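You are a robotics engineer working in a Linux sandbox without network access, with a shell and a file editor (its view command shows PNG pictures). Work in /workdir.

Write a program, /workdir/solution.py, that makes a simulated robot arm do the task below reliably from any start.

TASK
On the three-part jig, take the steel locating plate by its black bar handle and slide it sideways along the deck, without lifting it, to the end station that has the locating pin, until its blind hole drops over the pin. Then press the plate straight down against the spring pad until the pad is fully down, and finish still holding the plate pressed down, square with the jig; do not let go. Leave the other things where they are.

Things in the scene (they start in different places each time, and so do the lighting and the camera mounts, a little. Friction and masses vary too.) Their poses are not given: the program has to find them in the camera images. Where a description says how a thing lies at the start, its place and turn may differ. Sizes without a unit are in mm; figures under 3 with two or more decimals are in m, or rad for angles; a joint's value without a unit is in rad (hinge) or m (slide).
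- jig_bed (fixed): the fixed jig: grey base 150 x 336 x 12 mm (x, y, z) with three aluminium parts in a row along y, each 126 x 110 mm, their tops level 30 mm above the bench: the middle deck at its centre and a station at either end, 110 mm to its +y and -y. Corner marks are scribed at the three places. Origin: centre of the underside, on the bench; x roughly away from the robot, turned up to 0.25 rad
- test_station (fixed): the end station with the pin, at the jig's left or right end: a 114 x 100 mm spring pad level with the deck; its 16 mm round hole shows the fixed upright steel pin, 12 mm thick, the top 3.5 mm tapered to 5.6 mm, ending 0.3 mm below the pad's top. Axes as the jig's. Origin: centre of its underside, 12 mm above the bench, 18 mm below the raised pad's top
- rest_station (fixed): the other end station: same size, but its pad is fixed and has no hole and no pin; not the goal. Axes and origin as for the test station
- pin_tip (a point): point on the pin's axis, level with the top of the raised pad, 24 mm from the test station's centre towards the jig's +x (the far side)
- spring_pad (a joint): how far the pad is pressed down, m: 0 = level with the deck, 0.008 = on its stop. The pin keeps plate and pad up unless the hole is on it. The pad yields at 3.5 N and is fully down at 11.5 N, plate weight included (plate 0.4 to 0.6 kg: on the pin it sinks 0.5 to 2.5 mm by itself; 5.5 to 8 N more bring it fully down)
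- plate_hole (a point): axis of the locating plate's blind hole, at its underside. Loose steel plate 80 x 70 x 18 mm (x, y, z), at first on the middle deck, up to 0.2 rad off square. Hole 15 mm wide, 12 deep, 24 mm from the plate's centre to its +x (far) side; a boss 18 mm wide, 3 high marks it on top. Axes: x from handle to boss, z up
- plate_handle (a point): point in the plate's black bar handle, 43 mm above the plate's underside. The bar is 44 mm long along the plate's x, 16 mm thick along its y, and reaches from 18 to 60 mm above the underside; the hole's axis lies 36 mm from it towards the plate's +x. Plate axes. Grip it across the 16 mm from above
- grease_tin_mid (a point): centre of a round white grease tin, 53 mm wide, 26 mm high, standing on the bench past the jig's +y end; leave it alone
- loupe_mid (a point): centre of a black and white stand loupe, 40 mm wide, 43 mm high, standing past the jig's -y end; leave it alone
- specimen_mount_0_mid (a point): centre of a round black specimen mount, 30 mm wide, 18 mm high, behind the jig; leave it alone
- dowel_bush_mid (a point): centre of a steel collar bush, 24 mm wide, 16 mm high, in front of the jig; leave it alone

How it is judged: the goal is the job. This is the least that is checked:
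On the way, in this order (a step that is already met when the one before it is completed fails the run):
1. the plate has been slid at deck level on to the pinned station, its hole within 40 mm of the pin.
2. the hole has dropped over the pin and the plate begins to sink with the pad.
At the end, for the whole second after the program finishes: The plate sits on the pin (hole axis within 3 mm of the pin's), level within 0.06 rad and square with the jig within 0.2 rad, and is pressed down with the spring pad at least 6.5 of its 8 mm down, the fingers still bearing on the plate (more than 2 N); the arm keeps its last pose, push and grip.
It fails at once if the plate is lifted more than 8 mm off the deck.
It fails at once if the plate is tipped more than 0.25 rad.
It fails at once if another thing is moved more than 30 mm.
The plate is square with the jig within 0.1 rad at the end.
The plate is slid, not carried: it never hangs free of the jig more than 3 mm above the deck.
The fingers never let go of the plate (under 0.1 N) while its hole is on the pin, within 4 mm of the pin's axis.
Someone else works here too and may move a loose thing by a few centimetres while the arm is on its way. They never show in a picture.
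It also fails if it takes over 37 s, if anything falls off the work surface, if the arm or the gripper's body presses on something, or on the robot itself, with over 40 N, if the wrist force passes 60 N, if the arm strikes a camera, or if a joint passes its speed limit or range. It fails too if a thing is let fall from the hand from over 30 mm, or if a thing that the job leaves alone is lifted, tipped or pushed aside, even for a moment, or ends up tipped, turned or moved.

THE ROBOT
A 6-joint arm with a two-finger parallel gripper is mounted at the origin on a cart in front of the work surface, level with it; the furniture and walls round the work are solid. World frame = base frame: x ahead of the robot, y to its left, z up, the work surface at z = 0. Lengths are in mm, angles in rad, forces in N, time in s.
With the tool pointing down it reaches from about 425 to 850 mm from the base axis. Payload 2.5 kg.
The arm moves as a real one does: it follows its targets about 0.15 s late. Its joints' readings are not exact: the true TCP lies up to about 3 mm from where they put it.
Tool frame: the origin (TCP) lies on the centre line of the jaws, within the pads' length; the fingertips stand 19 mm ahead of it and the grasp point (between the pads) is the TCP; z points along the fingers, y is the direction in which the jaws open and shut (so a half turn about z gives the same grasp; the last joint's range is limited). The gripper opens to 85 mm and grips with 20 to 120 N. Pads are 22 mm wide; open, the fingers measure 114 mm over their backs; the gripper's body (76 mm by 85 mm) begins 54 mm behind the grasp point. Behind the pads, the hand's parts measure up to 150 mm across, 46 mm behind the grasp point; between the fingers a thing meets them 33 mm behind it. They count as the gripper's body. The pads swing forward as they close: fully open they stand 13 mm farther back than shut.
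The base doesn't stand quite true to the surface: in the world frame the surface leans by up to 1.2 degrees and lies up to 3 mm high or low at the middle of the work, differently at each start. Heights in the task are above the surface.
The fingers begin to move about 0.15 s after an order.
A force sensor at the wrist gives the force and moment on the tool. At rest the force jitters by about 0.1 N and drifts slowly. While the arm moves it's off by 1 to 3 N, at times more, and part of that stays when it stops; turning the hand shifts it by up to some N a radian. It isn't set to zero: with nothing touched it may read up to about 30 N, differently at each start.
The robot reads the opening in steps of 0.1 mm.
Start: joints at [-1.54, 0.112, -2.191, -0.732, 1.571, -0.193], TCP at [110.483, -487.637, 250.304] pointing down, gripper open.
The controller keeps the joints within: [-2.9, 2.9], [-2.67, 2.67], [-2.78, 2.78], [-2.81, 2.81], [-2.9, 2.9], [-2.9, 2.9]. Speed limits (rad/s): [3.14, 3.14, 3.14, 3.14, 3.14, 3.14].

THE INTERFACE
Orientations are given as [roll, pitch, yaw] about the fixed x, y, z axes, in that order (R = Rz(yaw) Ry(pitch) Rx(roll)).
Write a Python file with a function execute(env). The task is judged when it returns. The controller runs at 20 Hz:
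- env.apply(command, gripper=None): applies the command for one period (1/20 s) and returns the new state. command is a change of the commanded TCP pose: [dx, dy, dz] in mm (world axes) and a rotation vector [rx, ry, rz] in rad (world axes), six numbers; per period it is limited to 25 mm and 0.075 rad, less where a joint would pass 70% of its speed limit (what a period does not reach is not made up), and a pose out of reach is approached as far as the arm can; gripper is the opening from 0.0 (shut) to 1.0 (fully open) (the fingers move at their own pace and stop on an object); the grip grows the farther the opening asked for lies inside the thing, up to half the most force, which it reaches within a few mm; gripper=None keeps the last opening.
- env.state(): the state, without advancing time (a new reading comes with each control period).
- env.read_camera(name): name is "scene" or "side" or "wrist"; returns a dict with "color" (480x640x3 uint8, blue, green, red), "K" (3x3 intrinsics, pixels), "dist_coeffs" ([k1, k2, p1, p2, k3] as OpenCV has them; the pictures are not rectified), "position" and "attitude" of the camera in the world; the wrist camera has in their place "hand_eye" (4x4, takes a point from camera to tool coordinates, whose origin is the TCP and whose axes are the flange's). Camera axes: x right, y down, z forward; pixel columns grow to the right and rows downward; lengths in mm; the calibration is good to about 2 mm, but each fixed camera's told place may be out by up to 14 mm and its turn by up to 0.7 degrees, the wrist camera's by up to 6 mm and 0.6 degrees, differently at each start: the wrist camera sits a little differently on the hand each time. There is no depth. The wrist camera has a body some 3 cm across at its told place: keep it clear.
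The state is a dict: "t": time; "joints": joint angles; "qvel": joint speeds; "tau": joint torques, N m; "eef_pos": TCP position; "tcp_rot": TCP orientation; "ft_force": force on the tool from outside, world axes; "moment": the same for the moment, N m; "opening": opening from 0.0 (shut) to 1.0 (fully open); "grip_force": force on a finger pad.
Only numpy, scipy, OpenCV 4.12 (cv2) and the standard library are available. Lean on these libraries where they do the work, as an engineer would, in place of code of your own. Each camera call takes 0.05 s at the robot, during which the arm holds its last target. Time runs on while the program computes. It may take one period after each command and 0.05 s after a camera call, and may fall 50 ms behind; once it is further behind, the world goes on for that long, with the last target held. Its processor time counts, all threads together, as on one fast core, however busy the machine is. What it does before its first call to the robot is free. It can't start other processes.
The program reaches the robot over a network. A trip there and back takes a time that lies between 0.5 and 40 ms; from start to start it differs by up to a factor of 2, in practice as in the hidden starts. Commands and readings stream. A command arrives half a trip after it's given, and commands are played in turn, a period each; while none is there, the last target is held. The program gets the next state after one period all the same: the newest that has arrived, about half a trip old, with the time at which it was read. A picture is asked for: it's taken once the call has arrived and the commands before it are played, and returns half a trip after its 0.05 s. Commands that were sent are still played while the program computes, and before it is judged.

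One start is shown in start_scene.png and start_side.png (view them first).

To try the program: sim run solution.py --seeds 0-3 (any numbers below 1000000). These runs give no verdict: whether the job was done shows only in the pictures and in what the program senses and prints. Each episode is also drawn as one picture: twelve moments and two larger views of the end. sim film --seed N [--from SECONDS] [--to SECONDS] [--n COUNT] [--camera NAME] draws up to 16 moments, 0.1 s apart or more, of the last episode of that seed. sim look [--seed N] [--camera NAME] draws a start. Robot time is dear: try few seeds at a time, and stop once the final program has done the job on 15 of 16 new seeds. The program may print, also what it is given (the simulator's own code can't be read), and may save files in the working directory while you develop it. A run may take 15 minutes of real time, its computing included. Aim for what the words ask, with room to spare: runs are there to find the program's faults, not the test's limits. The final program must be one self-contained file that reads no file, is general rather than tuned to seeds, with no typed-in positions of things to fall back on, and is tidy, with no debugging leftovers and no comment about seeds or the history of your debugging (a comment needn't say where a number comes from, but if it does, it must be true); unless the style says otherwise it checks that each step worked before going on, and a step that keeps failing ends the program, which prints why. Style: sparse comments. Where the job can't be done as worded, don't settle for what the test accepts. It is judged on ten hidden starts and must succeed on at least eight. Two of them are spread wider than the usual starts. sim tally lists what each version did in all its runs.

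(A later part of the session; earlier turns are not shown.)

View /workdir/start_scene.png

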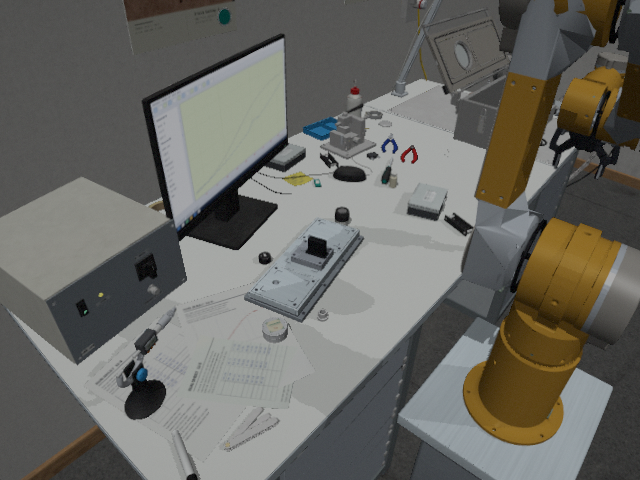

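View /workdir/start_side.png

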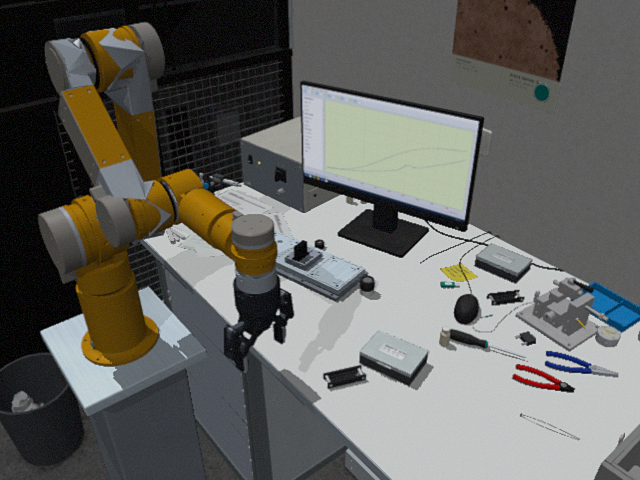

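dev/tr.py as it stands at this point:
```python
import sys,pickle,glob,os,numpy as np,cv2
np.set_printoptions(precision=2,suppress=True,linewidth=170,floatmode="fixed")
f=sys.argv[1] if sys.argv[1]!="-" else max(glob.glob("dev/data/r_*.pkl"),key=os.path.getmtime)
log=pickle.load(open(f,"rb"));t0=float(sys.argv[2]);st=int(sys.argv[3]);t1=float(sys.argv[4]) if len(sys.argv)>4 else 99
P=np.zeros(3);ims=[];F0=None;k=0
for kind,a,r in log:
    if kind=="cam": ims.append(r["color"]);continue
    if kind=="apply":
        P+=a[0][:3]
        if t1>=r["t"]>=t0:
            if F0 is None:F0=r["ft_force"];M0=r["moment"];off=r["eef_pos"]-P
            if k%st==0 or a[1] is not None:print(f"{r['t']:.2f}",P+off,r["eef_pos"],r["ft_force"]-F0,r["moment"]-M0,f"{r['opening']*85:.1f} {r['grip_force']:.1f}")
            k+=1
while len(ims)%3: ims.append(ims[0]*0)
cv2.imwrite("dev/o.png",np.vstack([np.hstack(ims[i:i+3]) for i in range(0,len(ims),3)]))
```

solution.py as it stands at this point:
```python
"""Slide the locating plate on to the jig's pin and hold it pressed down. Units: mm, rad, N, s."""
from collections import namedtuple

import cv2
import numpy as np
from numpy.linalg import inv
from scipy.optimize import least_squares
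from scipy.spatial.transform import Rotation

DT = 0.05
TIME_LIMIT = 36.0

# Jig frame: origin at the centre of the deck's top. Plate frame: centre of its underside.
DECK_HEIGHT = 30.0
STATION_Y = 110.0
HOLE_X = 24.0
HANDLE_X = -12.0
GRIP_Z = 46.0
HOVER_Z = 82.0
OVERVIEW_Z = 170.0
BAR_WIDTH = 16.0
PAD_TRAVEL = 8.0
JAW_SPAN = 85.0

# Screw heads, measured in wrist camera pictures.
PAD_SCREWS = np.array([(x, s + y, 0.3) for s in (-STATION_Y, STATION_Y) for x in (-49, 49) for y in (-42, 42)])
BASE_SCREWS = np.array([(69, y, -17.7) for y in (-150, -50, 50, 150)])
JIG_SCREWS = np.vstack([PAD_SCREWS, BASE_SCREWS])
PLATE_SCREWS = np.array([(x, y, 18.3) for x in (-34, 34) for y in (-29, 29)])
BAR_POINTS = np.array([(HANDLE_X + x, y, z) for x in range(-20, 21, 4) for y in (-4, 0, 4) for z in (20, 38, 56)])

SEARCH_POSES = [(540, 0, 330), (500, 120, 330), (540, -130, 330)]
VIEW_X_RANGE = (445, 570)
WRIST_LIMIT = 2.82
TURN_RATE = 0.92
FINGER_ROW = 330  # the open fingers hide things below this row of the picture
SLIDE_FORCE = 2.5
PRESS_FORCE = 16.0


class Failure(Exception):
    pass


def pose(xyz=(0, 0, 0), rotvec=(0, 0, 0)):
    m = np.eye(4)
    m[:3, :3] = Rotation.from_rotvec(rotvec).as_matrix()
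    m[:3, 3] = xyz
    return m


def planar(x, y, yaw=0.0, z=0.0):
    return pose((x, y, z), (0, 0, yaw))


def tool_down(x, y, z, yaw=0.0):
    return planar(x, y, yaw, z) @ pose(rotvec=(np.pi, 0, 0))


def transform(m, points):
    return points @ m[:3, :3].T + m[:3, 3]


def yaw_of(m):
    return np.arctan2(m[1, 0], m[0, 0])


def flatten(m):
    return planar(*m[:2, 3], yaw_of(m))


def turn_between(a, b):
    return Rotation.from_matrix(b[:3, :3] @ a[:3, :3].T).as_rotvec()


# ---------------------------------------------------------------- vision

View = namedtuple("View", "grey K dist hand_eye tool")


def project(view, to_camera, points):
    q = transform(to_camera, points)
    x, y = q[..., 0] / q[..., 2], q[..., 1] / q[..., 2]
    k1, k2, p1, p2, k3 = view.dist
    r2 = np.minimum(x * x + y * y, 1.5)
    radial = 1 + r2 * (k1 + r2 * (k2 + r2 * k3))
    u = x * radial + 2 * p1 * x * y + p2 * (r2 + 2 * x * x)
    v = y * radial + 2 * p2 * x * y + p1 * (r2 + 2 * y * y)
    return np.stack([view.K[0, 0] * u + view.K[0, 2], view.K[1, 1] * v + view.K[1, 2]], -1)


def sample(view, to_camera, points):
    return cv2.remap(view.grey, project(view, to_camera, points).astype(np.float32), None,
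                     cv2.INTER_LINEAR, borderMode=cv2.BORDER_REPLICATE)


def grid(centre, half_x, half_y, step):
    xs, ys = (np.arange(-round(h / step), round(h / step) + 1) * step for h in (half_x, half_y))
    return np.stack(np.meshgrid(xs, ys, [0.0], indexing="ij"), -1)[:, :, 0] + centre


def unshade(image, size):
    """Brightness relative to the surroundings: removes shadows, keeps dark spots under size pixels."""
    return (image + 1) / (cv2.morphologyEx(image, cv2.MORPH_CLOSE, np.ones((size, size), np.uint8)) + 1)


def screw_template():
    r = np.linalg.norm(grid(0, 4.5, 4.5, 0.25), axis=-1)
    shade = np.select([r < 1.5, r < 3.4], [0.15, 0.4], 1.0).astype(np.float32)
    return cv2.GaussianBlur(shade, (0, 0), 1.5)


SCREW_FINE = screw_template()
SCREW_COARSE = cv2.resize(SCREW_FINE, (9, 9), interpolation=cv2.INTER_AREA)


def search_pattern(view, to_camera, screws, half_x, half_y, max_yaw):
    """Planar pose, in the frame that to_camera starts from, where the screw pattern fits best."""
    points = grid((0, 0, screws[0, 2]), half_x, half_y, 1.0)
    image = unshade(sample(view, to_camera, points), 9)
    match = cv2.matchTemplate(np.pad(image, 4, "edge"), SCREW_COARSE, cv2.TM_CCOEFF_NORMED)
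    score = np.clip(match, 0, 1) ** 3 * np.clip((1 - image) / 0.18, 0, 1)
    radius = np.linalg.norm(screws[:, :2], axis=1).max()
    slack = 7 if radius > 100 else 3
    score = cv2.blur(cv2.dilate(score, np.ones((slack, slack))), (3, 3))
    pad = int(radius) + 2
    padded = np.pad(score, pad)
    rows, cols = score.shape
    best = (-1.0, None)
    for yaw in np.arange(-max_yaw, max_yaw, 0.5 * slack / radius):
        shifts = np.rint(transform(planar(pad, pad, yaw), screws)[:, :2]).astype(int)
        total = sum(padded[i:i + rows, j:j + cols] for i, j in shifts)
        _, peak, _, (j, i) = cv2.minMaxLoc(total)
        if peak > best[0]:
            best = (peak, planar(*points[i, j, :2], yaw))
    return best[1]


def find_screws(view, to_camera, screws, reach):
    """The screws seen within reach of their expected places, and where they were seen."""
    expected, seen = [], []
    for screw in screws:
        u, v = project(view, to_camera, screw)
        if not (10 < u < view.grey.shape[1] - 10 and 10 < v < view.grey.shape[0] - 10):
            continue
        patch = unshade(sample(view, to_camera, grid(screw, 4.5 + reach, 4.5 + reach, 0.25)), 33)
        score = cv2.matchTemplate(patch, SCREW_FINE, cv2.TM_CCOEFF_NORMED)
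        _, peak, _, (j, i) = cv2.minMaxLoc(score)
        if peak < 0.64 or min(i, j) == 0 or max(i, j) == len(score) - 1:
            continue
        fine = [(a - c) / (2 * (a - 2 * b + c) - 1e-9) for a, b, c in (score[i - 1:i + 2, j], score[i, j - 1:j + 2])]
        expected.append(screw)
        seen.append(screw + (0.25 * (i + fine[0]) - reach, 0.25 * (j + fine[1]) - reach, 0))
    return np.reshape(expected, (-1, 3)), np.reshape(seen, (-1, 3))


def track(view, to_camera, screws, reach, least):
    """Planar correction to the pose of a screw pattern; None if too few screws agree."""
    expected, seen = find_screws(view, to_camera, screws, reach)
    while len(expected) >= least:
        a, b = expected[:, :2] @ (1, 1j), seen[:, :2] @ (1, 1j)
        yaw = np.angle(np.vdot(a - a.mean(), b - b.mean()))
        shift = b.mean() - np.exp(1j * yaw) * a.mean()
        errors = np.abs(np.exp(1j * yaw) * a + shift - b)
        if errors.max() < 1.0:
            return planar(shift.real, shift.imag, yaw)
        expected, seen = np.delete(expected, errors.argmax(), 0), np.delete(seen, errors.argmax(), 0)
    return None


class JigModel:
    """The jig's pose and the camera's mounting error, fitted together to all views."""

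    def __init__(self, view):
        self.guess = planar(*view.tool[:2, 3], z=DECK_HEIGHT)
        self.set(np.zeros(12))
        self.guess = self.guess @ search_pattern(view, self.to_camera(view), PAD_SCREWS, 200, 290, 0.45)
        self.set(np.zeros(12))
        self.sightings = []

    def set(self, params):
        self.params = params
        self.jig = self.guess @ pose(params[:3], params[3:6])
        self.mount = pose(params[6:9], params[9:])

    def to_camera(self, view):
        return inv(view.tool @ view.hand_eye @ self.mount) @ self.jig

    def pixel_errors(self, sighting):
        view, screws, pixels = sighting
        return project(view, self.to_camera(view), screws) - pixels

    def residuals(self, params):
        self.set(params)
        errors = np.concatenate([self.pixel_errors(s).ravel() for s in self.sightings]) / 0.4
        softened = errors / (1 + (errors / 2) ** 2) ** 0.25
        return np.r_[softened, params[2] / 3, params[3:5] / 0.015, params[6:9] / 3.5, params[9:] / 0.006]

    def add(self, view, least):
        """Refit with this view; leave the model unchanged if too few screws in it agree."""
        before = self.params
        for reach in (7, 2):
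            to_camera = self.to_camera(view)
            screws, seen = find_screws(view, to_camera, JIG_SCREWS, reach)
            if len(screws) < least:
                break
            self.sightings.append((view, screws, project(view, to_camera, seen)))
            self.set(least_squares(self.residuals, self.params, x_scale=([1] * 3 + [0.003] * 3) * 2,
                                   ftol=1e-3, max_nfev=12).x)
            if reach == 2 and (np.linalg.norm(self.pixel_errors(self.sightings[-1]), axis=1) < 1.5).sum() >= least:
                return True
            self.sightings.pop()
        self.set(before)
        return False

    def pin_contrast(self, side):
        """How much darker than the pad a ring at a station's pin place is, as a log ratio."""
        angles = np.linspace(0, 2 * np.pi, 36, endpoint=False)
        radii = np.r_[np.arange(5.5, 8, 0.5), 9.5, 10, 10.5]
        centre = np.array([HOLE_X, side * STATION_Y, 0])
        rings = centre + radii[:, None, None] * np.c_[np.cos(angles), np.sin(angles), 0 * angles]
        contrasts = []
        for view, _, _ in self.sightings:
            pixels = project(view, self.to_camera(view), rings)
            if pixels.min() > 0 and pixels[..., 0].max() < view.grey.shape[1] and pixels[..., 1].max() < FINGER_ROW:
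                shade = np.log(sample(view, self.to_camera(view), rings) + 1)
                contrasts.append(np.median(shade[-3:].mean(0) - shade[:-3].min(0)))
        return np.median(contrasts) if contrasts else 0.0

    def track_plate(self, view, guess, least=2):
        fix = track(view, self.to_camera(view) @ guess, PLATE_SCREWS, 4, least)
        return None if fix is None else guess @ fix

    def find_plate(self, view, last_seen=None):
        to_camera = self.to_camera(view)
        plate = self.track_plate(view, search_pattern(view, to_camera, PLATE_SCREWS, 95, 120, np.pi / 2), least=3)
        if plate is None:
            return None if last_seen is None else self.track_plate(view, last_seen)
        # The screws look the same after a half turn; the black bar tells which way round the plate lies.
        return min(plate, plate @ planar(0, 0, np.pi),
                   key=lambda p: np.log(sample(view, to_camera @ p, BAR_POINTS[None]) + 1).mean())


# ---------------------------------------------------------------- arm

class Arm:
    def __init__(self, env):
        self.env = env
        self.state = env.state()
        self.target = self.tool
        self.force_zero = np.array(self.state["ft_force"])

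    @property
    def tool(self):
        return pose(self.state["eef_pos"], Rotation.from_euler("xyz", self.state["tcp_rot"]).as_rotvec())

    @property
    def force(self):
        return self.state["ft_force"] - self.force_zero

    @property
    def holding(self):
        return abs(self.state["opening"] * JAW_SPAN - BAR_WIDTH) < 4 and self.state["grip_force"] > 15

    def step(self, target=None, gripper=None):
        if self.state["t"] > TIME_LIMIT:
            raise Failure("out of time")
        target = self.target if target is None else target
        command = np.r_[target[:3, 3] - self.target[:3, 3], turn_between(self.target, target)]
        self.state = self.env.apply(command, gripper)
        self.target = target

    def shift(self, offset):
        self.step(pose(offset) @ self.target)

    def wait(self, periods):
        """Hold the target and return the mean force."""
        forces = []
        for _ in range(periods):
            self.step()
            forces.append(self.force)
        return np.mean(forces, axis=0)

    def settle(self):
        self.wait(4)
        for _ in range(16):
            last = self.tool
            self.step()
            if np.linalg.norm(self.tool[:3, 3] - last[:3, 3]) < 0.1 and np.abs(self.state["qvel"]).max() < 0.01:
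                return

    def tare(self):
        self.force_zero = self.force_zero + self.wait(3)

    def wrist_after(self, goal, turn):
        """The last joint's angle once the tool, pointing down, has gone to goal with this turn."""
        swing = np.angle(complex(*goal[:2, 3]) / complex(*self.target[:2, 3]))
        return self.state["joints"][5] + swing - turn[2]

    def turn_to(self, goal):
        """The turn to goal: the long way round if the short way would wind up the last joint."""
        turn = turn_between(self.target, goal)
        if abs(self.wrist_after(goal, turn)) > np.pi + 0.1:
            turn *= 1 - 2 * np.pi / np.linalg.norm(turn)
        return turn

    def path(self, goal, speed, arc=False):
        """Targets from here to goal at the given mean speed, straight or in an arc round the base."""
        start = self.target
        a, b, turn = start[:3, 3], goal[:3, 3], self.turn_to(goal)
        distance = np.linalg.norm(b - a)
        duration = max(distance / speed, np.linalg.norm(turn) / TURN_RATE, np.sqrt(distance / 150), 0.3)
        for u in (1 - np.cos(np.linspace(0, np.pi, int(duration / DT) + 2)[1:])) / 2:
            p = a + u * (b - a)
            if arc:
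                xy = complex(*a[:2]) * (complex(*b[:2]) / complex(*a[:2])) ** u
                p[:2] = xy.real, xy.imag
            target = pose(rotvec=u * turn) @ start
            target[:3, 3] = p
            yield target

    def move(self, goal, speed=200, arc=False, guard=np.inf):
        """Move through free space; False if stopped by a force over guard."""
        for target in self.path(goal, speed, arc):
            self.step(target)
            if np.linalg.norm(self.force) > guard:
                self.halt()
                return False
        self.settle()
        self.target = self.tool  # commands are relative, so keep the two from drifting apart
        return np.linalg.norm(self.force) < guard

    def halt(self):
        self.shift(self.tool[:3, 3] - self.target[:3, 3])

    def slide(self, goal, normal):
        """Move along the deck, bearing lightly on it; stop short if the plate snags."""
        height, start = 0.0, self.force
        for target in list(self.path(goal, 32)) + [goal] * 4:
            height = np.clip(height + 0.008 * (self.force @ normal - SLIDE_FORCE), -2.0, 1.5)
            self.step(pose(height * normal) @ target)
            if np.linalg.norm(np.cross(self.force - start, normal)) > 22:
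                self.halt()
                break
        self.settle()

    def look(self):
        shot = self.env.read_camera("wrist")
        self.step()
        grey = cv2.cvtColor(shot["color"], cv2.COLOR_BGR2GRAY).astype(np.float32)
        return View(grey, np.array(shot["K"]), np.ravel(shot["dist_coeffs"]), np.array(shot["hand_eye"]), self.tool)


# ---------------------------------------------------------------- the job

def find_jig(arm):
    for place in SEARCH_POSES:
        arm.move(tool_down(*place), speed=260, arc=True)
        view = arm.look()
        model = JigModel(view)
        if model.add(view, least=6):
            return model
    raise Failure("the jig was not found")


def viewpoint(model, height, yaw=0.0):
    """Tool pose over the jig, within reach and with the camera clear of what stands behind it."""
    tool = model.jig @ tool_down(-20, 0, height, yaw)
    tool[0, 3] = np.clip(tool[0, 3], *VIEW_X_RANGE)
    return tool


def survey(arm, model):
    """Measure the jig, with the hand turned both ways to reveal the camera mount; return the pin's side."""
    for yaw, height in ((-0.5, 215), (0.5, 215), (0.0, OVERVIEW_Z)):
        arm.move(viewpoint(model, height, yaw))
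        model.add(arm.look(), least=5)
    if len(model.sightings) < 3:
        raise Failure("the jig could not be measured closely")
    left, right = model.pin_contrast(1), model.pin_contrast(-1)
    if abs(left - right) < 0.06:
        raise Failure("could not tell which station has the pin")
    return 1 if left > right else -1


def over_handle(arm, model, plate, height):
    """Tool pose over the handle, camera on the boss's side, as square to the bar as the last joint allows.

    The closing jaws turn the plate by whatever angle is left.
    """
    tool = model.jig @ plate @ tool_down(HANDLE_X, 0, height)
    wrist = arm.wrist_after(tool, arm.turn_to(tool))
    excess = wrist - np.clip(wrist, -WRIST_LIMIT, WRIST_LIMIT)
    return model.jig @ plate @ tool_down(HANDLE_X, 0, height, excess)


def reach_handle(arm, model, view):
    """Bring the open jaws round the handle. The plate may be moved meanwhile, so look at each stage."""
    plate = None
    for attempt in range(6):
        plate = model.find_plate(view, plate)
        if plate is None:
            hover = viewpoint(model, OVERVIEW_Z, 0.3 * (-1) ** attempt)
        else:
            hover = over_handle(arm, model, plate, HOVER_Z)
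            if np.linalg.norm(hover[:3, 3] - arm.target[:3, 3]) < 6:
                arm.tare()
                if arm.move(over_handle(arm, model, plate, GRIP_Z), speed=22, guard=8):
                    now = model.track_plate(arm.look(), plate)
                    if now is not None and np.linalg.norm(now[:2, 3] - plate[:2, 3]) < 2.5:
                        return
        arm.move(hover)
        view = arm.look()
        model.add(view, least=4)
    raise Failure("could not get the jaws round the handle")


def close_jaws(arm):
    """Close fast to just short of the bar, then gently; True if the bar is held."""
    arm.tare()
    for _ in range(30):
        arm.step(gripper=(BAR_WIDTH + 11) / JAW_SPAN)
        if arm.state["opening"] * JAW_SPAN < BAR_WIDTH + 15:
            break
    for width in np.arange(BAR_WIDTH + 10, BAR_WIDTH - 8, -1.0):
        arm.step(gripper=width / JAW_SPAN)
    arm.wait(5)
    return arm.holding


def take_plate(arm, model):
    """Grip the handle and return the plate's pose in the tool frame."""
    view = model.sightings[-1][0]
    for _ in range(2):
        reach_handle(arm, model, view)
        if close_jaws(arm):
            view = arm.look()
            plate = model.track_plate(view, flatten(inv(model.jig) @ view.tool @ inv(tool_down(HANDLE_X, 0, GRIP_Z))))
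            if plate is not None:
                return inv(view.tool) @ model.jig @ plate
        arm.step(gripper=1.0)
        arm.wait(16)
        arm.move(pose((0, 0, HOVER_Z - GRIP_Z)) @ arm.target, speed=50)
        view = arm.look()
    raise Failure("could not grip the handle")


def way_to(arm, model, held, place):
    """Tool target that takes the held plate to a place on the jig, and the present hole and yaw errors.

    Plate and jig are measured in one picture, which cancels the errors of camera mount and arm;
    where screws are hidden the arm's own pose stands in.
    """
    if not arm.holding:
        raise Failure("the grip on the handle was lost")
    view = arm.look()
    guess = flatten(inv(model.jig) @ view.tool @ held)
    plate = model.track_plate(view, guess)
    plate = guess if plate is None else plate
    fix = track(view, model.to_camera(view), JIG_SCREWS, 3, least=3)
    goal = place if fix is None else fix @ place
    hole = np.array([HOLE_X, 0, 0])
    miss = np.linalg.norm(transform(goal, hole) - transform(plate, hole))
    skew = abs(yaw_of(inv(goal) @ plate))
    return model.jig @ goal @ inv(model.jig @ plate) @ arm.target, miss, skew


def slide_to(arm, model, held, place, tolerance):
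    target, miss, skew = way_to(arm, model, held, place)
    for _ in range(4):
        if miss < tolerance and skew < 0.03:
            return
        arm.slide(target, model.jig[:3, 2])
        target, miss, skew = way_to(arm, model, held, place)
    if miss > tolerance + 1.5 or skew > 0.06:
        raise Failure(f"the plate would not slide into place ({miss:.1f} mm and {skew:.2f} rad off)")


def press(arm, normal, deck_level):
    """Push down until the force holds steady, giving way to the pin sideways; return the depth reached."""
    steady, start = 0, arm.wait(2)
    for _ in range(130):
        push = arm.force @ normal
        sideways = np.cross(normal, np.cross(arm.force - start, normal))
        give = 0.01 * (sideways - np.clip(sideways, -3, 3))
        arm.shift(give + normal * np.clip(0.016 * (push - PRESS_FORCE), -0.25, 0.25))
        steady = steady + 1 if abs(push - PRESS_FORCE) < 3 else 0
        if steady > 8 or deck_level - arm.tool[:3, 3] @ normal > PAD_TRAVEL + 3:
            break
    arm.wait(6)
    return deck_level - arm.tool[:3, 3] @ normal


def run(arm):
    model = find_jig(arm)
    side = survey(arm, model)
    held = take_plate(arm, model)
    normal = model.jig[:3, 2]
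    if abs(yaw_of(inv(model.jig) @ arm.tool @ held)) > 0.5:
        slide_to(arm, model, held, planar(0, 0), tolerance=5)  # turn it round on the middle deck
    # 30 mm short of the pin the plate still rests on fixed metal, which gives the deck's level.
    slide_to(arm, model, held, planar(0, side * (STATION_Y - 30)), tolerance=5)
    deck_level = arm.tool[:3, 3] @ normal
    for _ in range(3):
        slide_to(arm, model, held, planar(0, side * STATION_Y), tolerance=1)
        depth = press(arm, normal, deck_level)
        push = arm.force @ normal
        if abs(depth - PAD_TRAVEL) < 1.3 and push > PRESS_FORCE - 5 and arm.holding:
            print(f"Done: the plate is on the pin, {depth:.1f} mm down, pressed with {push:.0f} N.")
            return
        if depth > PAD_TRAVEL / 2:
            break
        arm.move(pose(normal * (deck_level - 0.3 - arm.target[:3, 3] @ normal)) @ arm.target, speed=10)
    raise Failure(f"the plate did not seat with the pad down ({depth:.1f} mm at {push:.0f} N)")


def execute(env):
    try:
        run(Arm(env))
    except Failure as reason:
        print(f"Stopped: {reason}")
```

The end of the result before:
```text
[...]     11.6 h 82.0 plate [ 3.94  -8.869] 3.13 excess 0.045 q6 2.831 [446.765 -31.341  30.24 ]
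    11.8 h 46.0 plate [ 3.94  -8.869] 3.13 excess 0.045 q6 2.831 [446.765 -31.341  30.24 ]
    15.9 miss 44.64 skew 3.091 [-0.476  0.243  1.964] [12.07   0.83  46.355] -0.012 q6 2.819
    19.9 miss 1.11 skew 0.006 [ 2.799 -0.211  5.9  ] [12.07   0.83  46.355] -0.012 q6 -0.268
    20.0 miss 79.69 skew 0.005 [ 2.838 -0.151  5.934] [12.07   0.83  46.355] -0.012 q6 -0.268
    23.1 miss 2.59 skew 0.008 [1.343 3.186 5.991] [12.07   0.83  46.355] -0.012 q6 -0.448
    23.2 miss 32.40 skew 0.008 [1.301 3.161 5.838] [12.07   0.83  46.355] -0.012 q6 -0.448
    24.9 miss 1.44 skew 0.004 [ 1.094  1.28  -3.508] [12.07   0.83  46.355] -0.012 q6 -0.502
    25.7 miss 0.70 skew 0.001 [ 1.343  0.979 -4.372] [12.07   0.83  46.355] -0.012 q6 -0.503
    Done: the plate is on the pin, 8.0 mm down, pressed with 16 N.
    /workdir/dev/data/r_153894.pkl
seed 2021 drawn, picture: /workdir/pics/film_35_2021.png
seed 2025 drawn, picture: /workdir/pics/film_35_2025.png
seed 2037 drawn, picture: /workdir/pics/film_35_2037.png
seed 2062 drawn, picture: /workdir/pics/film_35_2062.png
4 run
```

```bash
cd /workdir; python3 dev/tr.py dev/data/r_153894.pkl 15.6 5 29.5; python3 - <<'E'
import pickle,numpy as np,glob
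np.set_printoptions(precision=3,suppress=True)
for f in sorted(glob.glob("dev/data/r_15*.pkl")):
    Q=np.array([r["joints"] for k,a,r in pickle.load(open(f,"rb")) if k=="apply"]);print(f,Q.min(0),Q.max(0))
E
```

View /workdir/pics/film_35_2062.png

View /workdir/pics/film_35_2037.png

```text
15.62 [462.80 -40.37  76.64] [462.80 -40.37  76.64] [0.00 0.00 0.00] [0.00 0.00 0.00] 15.1 58.3
16.04 [462.66 -40.32  76.63] [462.80 -40.37  76.64] [ 0.12 -0.05 -0.32] [ 0.01 -0.03 -0.03] 15.1 58.3
16.29 [461.85 -40.03  76.58] [462.81 -40.34  76.65] [ 0.55  0.24 -2.29] [ 0.02 -0.08 -0.04] 15.1 58.3
16.54 [460.34 -39.48  76.48] [461.96 -40.02  76.64] [ 1.33  0.25 -1.94] [ 0.08 -0.09 -0.07] 15.1 58.3
16.79 [458.22 -38.70  76.40] [460.35 -39.52  76.65] [ 0.96  0.67 -1.26] [ 0.13 -0.08 -0.11] 15.1 58.4
17.04 [455.60 -37.74  76.36] [458.15 -38.80  76.66] [ 1.84  0.72 -1.30] [ 0.15 -0.05 -0.18] 15.1 58.5
17.29 [452.61 -36.65  76.30] [455.44 -38.00  76.66] [ 1.28  0.70 -0.54] [ 0.15 -0.05 -0.21] 15.1 58.5
17.54 [449.42 -35.49  76.25] [452.43 -37.11  76.67] [ 1.89  1.27 -0.22] [ 0.16 -0.03 -0.23] 15.1 58.5
17.79 [446.20 -34.31  76.20] [449.25 -36.17  76.67] [2.07 1.01 0.02] [ 0.17 -0.03 -0.21] 15.1 58.6
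18.04 [443.11 -33.18  76.16] [446.11 -35.14  76.65] [ 1.85  0.55 -0.29] [ 0.16 -0.07 -0.15] 15.1 58.5
18.29 [440.33 -32.16  76.13] [443.21 -34.01  76.67] [ 2.31  1.52 -0.66] [ 0.19 -0.09 -0.07] 15.1 58.5
18.54 [437.99 -31.31  76.09] [440.63 -33.04  76.66] [ 2.46  1.18 -0.99] [ 0.21 -0.11  0.03] 15.1 58.5
18.79 [436.22 -30.66  76.03] [438.54 -32.22  76.66] [ 1.99  1.21 -1.27] [ 0.25 -0.08  0.10] 15.1 58.5
19.04 [435.13 -30.26  75.99] [437.05 -31.62  76.66] [2.48 1.80 0.04] [ 0.29 -0.07  0.14] 15.1 58.6
19.29 [434.75 -30.13  75.97] [436.21 -31.27  76.67] [ 2.24  1.15 -0.19] [ 0.27 -0.10  0.16] 15.1 58.6
19.54 [434.75 -30.13  75.98] [435.71 -30.78  76.66] [ 3.46 -0.16  2.82] [ 0.06 -0.25  0.20] 15.1 59.1
19.88 [434.75 -30.13  75.98] [435.62 -30.67  76.65] [ 3.28 -0.42  3.82] [ 0.02 -0.21  0.19] 15.1 59.2
20.21 [434.73 -31.38  76.09] [435.62 -30.65  76.65] [ 3.12 -0.24  3.80] [ 0.03 -0.19  0.18] 15.1 59.2
20.46 [434.63 -36.34  76.28] [435.53 -31.69  76.65] [1.65 2.93 6.00] [0.52 0.04 0.20] 15.1 59.5
20.71 [434.46 -44.61  76.54] [435.12 -37.52  76.70] [2.13 3.30 7.33] [0.55 0.04 0.21] 15.1 59.6
20.96 [434.24 -55.36  76.89] [434.67 -46.53  76.75] [2.31 4.10 7.48] [ 0.50 -0.01  0.21] 15.1 59.7
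21.21 [434.00 -67.56  77.20] [434.20 -57.77  76.82] [2.08 3.37 5.99] [ 0.45 -0.09  0.23] 15.1 59.5
21.46 [433.75 -79.99  77.44] [433.78 -70.10  76.91] [2.16 2.90 5.04] [ 0.42 -0.14  0.23] 15.1 59.4
21.71 [433.51 -91.46  77.65] [433.42 -82.27  76.98] [1.71 3.19 3.88] [ 0.43 -0.17  0.23] 15.1 59.3
21.96 [ 433.32 -100.84   77.76] [433.11 -93.11  77.05] [1.86 3.15 3.43] [ 0.46 -0.20  0.23] 15.1 59.1
22.21 [ 433.20 -107.20   77.79] [ 432.94 -101.57   77.09] [1.92 2.22 3.51] [ 0.51 -0.19  0.24] 15.1 59.2
22.46 [ 433.14 -109.92   77.80] [ 432.84 -106.82   77.09] [1.87 3.00 3.41] [ 0.55 -0.19  0.23] 15.1 59.2
22.71 [ 433.14 -110.00   77.80] [ 432.81 -108.43   77.11] [1.92 2.94 3.73] [ 0.58 -0.19  0.22] 15.1 59.2
22.96 [ 433.14 -110.00   77.80] [ 432.82 -108.48   77.12] [1.82 3.11 3.69] [ 0.58 -0.19  0.22] 15.1 59.2
23.38 [ 433.18 -111.59   77.89] [ 432.81 -108.48   77.11] [1.86 3.01 3.75] [ 0.58 -0.19  0.22] 15.1 59.2
23.62 [ 433.39 -120.19   78.05] [ 432.79 -112.20   77.11] [1.86 2.92 3.12] [ 0.58 -0.21  0.23] 15.1 59.1
23.88 [ 433.67 -131.91   78.21] [ 432.97 -122.16   77.14] [1.59 2.74 2.57] [ 0.57 -0.23  0.23] 15.1 59.0
24.12 [ 433.88 -140.51   78.26] [ 432.90 -134.16   77.09] [ 2.05  1.30 -1.99] [ 0.16 -0.27  0.24] 15.1 58.6
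24.38 [ 433.92 -142.10   78.13] [ 433.26 -141.11   77.51] [ 1.58  1.39 -3.93] [ 0.14 -0.20  0.23] 15.1 58.3
24.62 [ 433.92 -142.10   78.06] [ 433.35 -141.86   77.53] [ 1.57  1.18 -4.97] [ 0.12 -0.11  0.21] 15.1 58.4
24.95 [ 433.98 -141.78   77.96] [ 433.47 -141.97   77.57] [ 1.64  1.16 -5.69] [ 0.12 -0.11  0.21] 15.1 58.4
25.20 [ 434.15 -140.81   77.71] [ 433.55 -141.92   77.64] [ 1.45  0.67 -6.38] [ 0.10 -0.06  0.21] 15.1 58.4
25.45 [ 434.15 -140.81   77.54] [ 434.27 -141.36   78.11] [ 1.86  0.61 -6.25] [ 0.10 -0.10  0.21] 15.1 58.4
25.78 [ 434.15 -140.81   77.54] [ 434.10 -140.98   77.52] [ 1.79  0.71 -6.53] [ 0.11 -0.08  0.21] 15.1 58.4
26.03 [ 434.15 -140.82   76.54] [ 434.22 -140.99   77.42] [ 1.55  0.81 -5.01] [ 0.14 -0.09  0.22] 15.1 58.6
26.28 [ 434.15 -140.82   75.29] [ 434.41 -141.10   76.51] [ 2.20  0.33 -1.74] [ 0.08 -0.24  0.22] 15.1 58.9
26.53 [ 434.15 -140.83   74.08] [ 434.29 -141.05   75.12] [ 2.11  0.40 -0.57] [-0.00 -0.27  0.22] 15.1 59.2
26.78 [ 434.15 -140.83   72.96] [ 434.29 -141.07   73.88] [2.31 0.17 0.96] [-0.03 -0.29  0.22] 15.1 59.4
27.03 [ 434.15 -140.84   71.94] [ 434.28 -141.06   72.78] [2.45 0.03 1.52] [-0.08 -0.30  0.22] 15.1 59.6
27.28 [ 434.15 -140.84   71.00] [ 434.28 -141.08   71.77] [ 2.58 -0.28  2.87] [-0.11 -0.34  0.22] 15.1 59.7
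27.53 [ 434.15 -140.84   70.14] [ 434.29 -141.07   70.89] [ 2.33 -0.20  3.74] [-0.07 -0.27  0.22] 15.1 59.8
27.78 [ 434.15 -140.85   69.35] [ 434.28 -141.07   70.08] [1.71 0.09 4.44] [-0.03 -0.18  0.21] 15.1 59.8
28.03 [ 434.15 -140.85   68.63] [ 434.28 -141.07   69.34] [1.32 0.34 5.36] [ 0.04 -0.08  0.21] 15.1 59.9
28.28 [ 434.15 -140.85   68.27] [ 434.55 -141.17   69.29] [-1.51  2.00 12.70] [0.48 0.61 0.21] 15.1 61.2
28.53 [ 434.12 -140.85   68.23] [ 434.67 -141.20   69.30] [-1.94  2.25 13.94] [0.50 0.70 0.21] 15.1 61.4
28.78 [ 434.11 -140.85   68.23] [ 434.68 -141.22   69.30] [-2.03  2.39 14.11] [0.52 0.73 0.21] 15.1 61.4
29.03 [ 434.11 -140.85   68.23] [ 434.68 -141.20   69.30] [-2.01  2.29 13.95] [0.52 0.73 0.21] 15.1 61.4
29.28 [ 434.11 -140.85   68.23] [ 434.68 -141.19   69.29] [-1.87  2.31 14.11] [0.53 0.72 0.21] 15.1 61.4
dev/data/r_153111.pkl [-1.54   0.078 -2.191 -1.302  1.571 -0.964] [-0.18   0.801 -1.911 -0.424  1.589  2.687]
dev/data/r_153887.pkl [-1.54  -0.026 -2.574 -1.735  1.569 -0.631] [-0.186  0.741 -1.912 -0.427  1.576  2.831]
dev/data/r_153894.pkl [-1.541 -0.023 -2.543 -1.65   1.565 -0.781] [-0.186  0.706 -1.912 -0.426  1.572  2.831]
dev/data/r_153909.pkl [-1.54   0.069 -2.198 -1.311  1.571 -0.76 ] [-0.06   0.759 -1.912 -0.427  1.582  2.807]
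```

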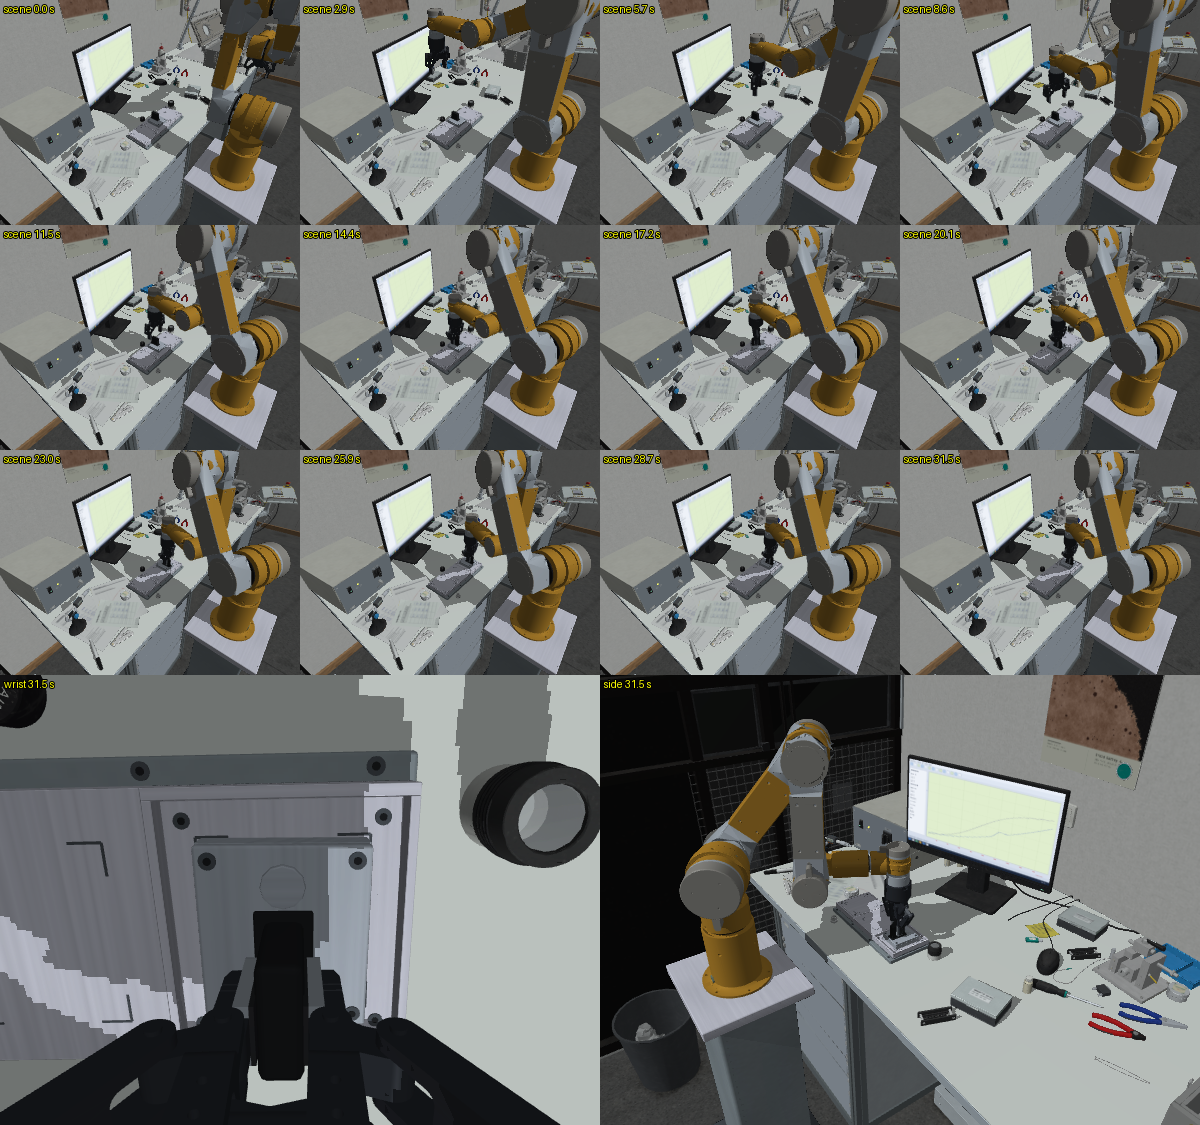

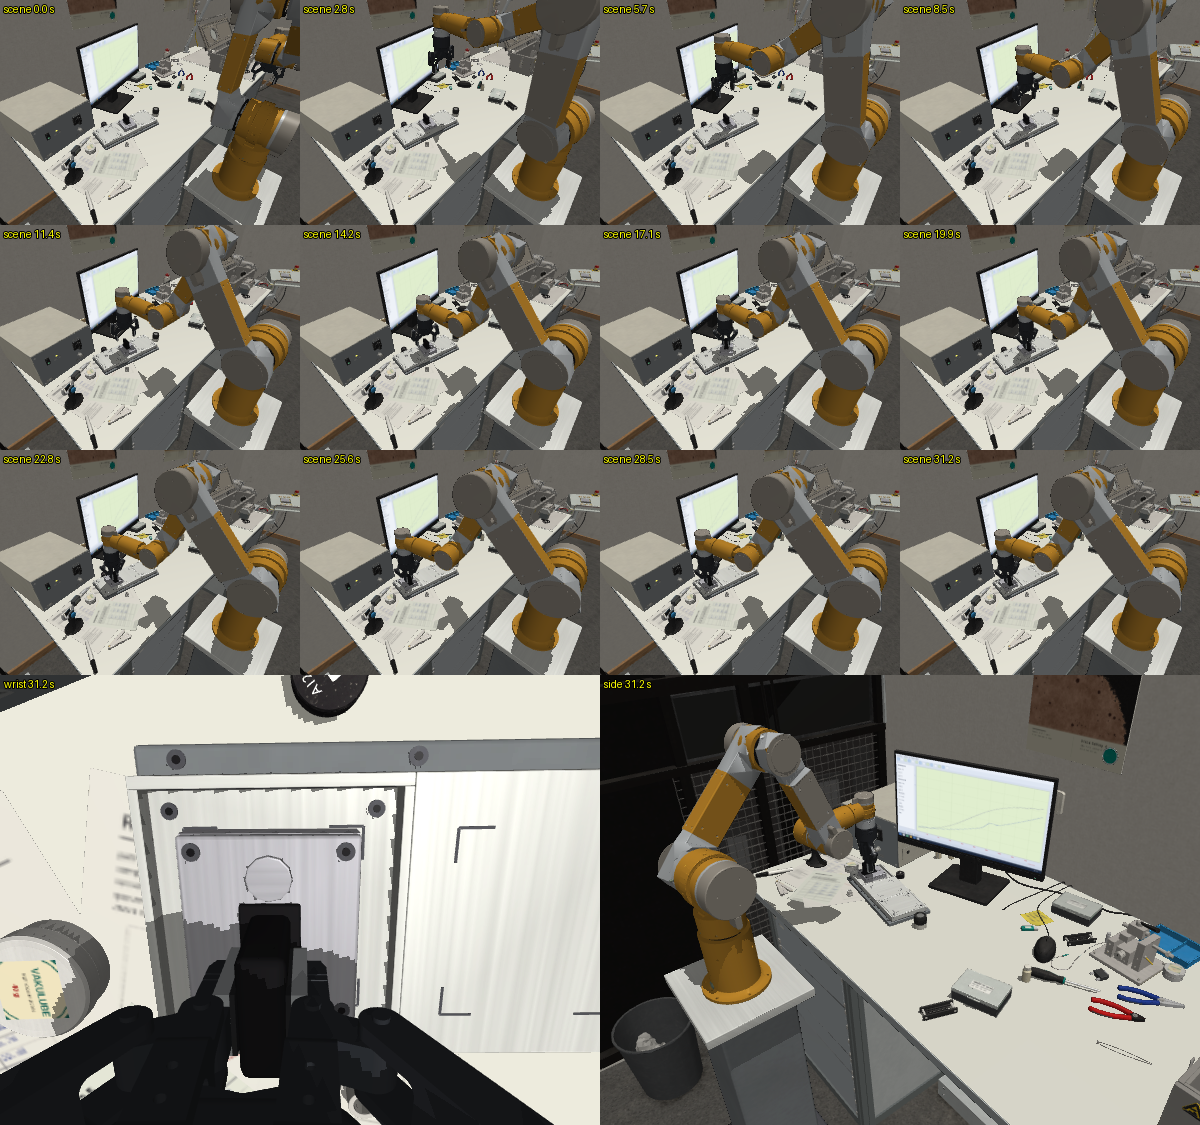

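```bash
cd /workdir; python3 - <<'E'
s=open("solution.py").read()
def rep(a,b):
    global s
    assert s.count(a)==1,a
    s=s.replace(a,b)
rep("        slide_to(arm, model, held, planar(0, side * STATION_Y), tolerance=1)\n","        slide_to(arm, model, held, planar(0, side * STATION_Y, z=-0.5), tolerance=1)  # low, to stay on the pad\n")
rep("np.linalg.norm(transform(goal, hole) - transform(plate, hole))","np.linalg.norm((transform(goal, hole) - transform(plate, hole))[:2])")
open("solution.py","w").write(s)
E
sim run solution.py --seeds 3000-3007 | grep -v -e drawn -e printed
```

```text
seed 3000: ran (23.54 s, 0.05 s of it while the program computed)
  peaks (forces smoothed over 0.04 s; joint_speed as a share of its limit): {'wrist_N': 16.63, 'joint_speed': 0.44}
    Done: the plate is on the pin, 8.1 mm down, pressed with 16 N.
seed 3001: ran (22.97 s)
  peaks (forces smoothed over 0.04 s; joint_speed as a share of its limit): {'wrist_N': 18.03, 'joint_speed': 0.44}
    Done: the plate is on the pin, 8.0 mm down, pressed with 17 N.
seed 3002: ran (22.87 s)
  peaks (forces smoothed over 0.04 s; joint_speed as a share of its limit): {'wrist_N': 18.46, 'joint_speed': 0.44}
    Done: the plate is on the pin, 8.1 mm down, pressed with 17 N.
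seed 3003: ran (22.47 s)
  peaks (forces smoothed over 0.04 s; joint_speed as a share of its limit): {'wrist_N': 17.74, 'joint_speed': 0.44}
    Done: the plate is on the pin, 8.1 mm down, pressed with 16 N.
seed 3004: ran (22.52 s)
  peaks (forces smoothed over 0.04 s; joint_speed as a share of its limit): {'wrist_N': 17.08, 'joint_speed': 0.44}
    Done: the plate is on the pin, 8.0 mm down, pressed with 16 N.
seed 3005: ran (23.12 s)
  peaks (forces smoothed over 0.04 s; joint_speed as a share of its limit): {'wrist_N': 15.6, 'joint_speed': 0.44}
    Done: the plate is on the pin, 8.2 mm down, pressed with 15 N.
seed 3006: ran (22.62 s)
  peaks (forces smoothed over 0.04 s; joint_speed as a share of its limit): {'wrist_N': 17.76, 'joint_speed': 0.44}
    Done: the plate is on the pin, 8.0 mm down, pressed with 17 N.
seed 3007: ran (28.82 s)
  peaks (forces smoothed over 0.04 s; joint_speed as a share of its limit): {'wrist_N': 17.04, 'joint_speed': 0.46}
    Done: the plate is on the pin, 8.1 mm down, pressed with 16 N.
8 run
```

```bash
cd /workdir; sim run solution.py --seeds 3008-3015 | grep -v -e drawn -e printed; python3 - <<'E'
import cv2,glob,numpy as np
ims=[cv2.imread(glob.glob(f"pics/film_*_{s}.png")[0]) for s in range(3000,3016)]
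t=[cv2.resize(i[675:,:600],(460,345),interpolation=cv2.INTER_AREA) for i in ims]
cv2.imwrite("dev/end_w.png",np.vstack([np.hstack(t[i:i+4]) for i in range(0,16,4)]))
E
sim tally | tail -4; grep -n "print\|#" solution.py; awk 'length>120' solution.py
```

View /workdir/dev/end_w.png

```text
seed 3008: ran (22.91 s)
  peaks (forces smoothed over 0.04 s; joint_speed as a share of its limit): {'wrist_N': 18.2, 'joint_speed': 0.44}
    Done: the plate is on the pin, 8.1 mm down, pressed with 17 N.
seed 3009: ran (22.42 s)
  peaks (forces smoothed over 0.04 s; joint_speed as a share of its limit): {'wrist_N': 18.11, 'joint_speed': 0.44}
    Done: the plate is on the pin, 8.1 mm down, pressed with 16 N.
seed 3010: ran (22.67 s)
  peaks (forces smoothed over 0.04 s; joint_speed as a share of its limit): {'wrist_N': 17.71, 'joint_speed': 0.45}
    Done: the plate is on the pin, 8.0 mm down, pressed with 16 N.
seed 3011: ran (23.12 s)
  peaks (forces smoothed over 0.04 s; joint_speed as a share of its limit): {'wrist_N': 18.41, 'joint_speed': 0.44}
    Done: the plate is on the pin, 8.1 mm down, pressed with 16 N.
seed 3012: ran (22.37 s)
  peaks (forces smoothed over 0.04 s; joint_speed as a share of its limit): {'wrist_N': 18.55, 'joint_speed': 0.44}
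    Done: the plate is on the pin, 8.1 mm down, pressed with 17 N.
seed 3013: ran (23.03 s, 0.06 s of it while the program computed)
  peaks (forces smoothed over 0.04 s; joint_speed as a share of its limit): {'wrist_N': 17.13, 'joint_speed': 0.44}
    Done: the plate is on the pin, 8.1 mm down, pressed with 16 N.
seed 3014: ran (22.52 s)
  peaks (forces smoothed over 0.04 s; joint_speed as a share of its limit): {'wrist_N': 17.33, 'joint_speed': 0.44}
    Done: the plate is on the pin, 8.1 mm down, pressed with 16 N.
seed 3015: ran (22.83 s)
  peaks (forces smoothed over 0.04 s; joint_speed as a share of its limit): {'wrist_N': 17.77, 'joint_speed': 0.44}
    Done: the plate is on the pin, 8.2 mm down, pressed with 17 N.
8 run
version 8, solution.py: 16 runs, on seeds 1000-1015; peak wrist force 18 N, highest fall 0 mm, largest shift of a thing to be left alone 0 mm
version 9, dev/rec.py: 1 runs, on seeds 1008; peak wrist force 18 N, highest fall 0 mm, largest shift of a thing to be left alone 0 mm
version 10, dev/rec.py: 4 runs, on seeds 2021,2025,2037,2062; peak wrist force 18 N, highest fall 0 mm, largest shift of a thing to be left alone 0 mm
version 11, solution.py as it stands: 16 runs, on seeds 3000-3015; peak wrist force 19 N, highest fall 0 mm, largest shift of a thing to be left alone 0 mm
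13:# Jig frame: origin at the centre of the deck's top. Plate frame: centre of its underside.
25:# Screw heads, measured in wrist camera pictures.
36:FINGER_ROW = 330  # the open fingers hide things below this row of the picture
76:# ---------------------------------------------------------------- vision
239:        # The screws look the same after a half turn; the black bar tells which way round the plate lies.
244:# ---------------------------------------------------------------- arm
330:        self.target = self.tool  # commands are relative, so keep the two from drifting apart
354:# ---------------------------------------------------------------- the job
500:        slide_to(arm, model, held, planar(0, 0), tolerance=5)  # turn it round on the middle deck
501:    # 30 mm short of the pin the plate still rests on fixed metal, which gives the deck's level.
505:        slide_to(arm, model, held, planar(0, side * STATION_Y, z=-0.5), tolerance=1)  # low, to stay on the pad
509:            print(f"Done: the plate is on the pin, {depth:.1f} mm down, pressed with {push:.0f} N.")
521:        print(f"Stopped: {reason}")
```

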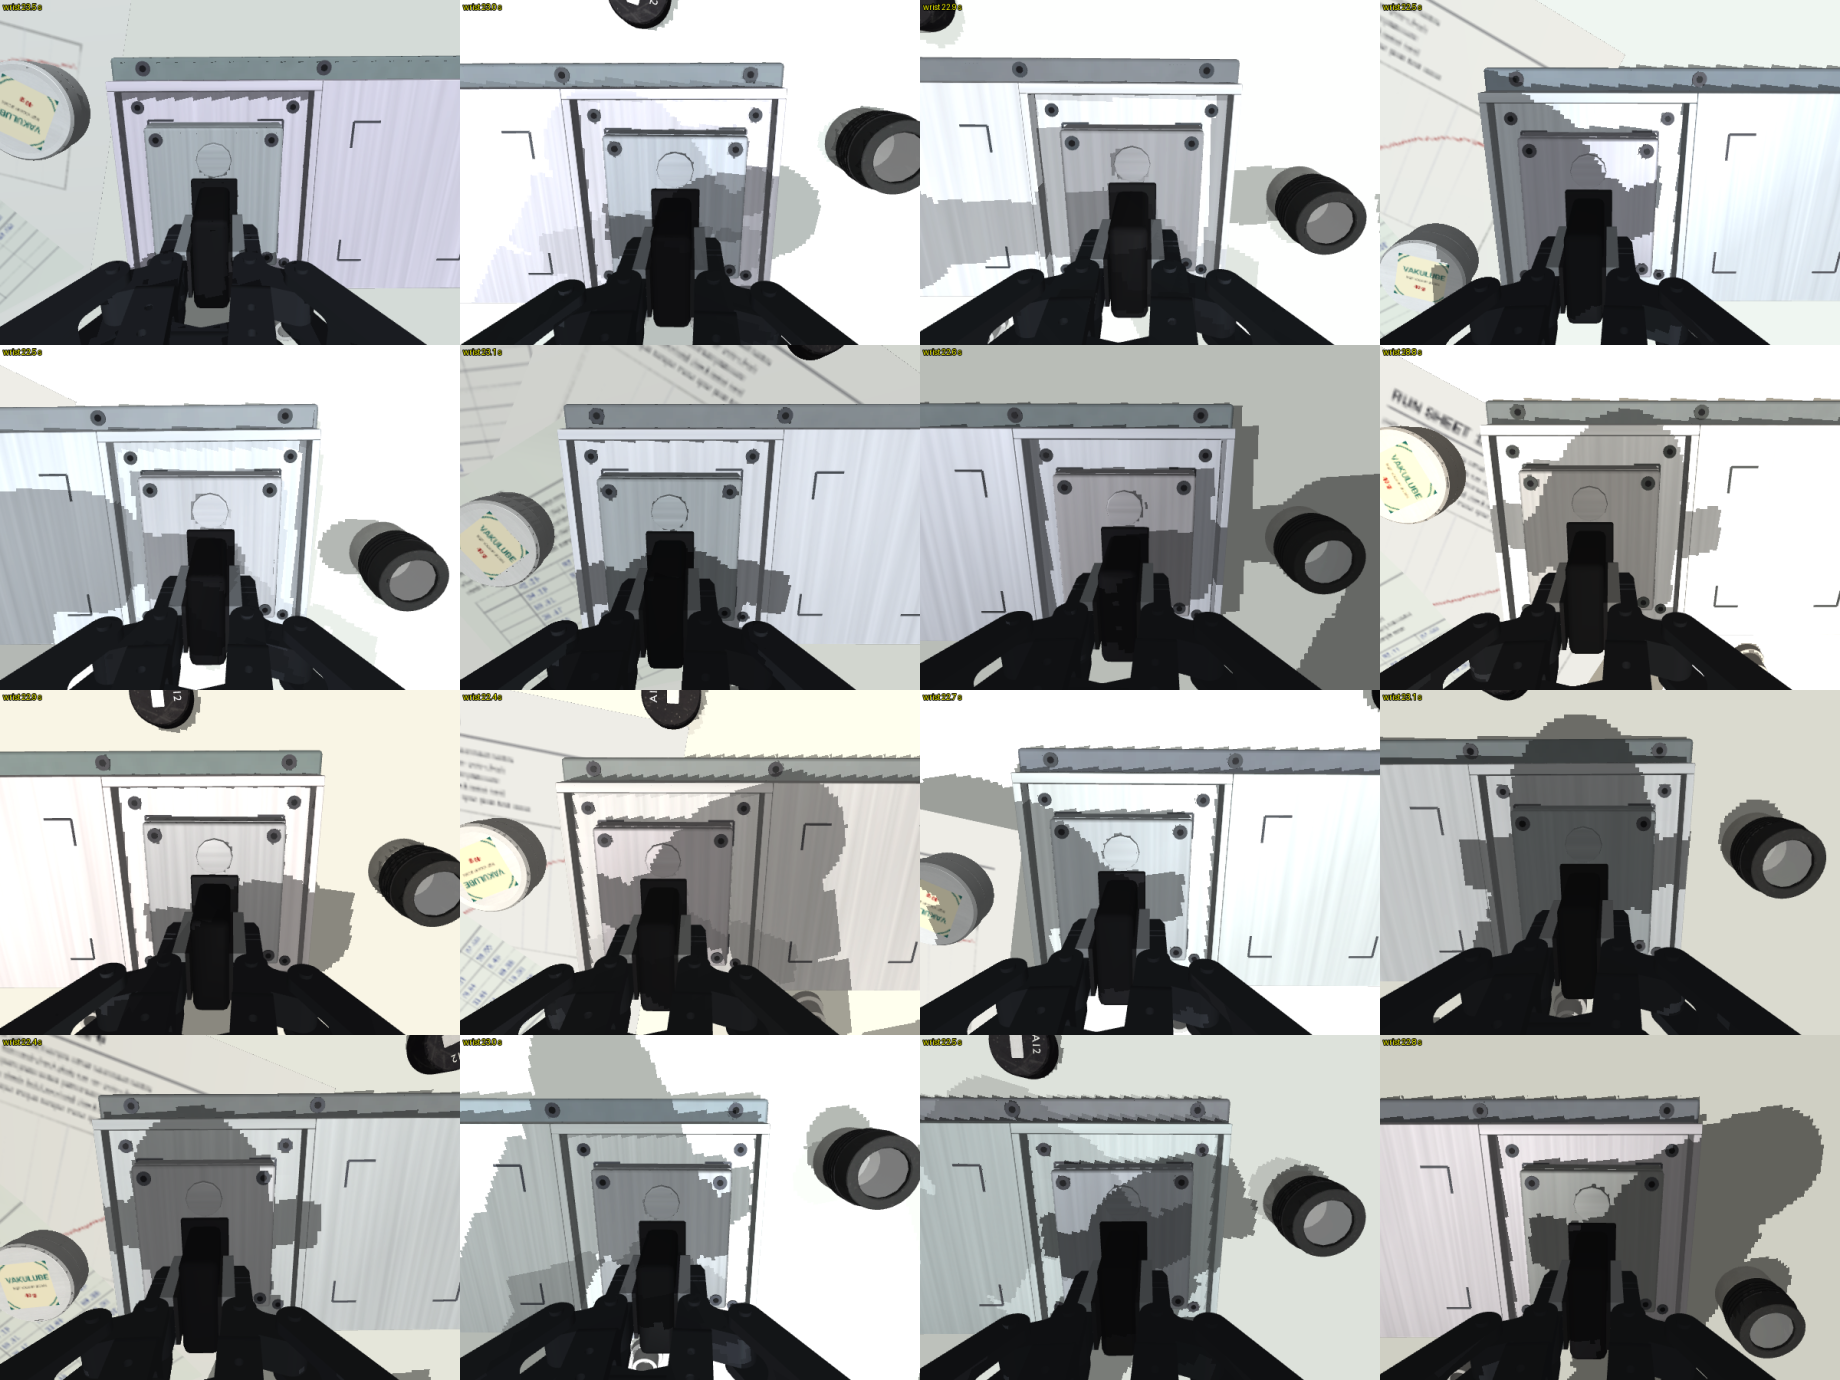

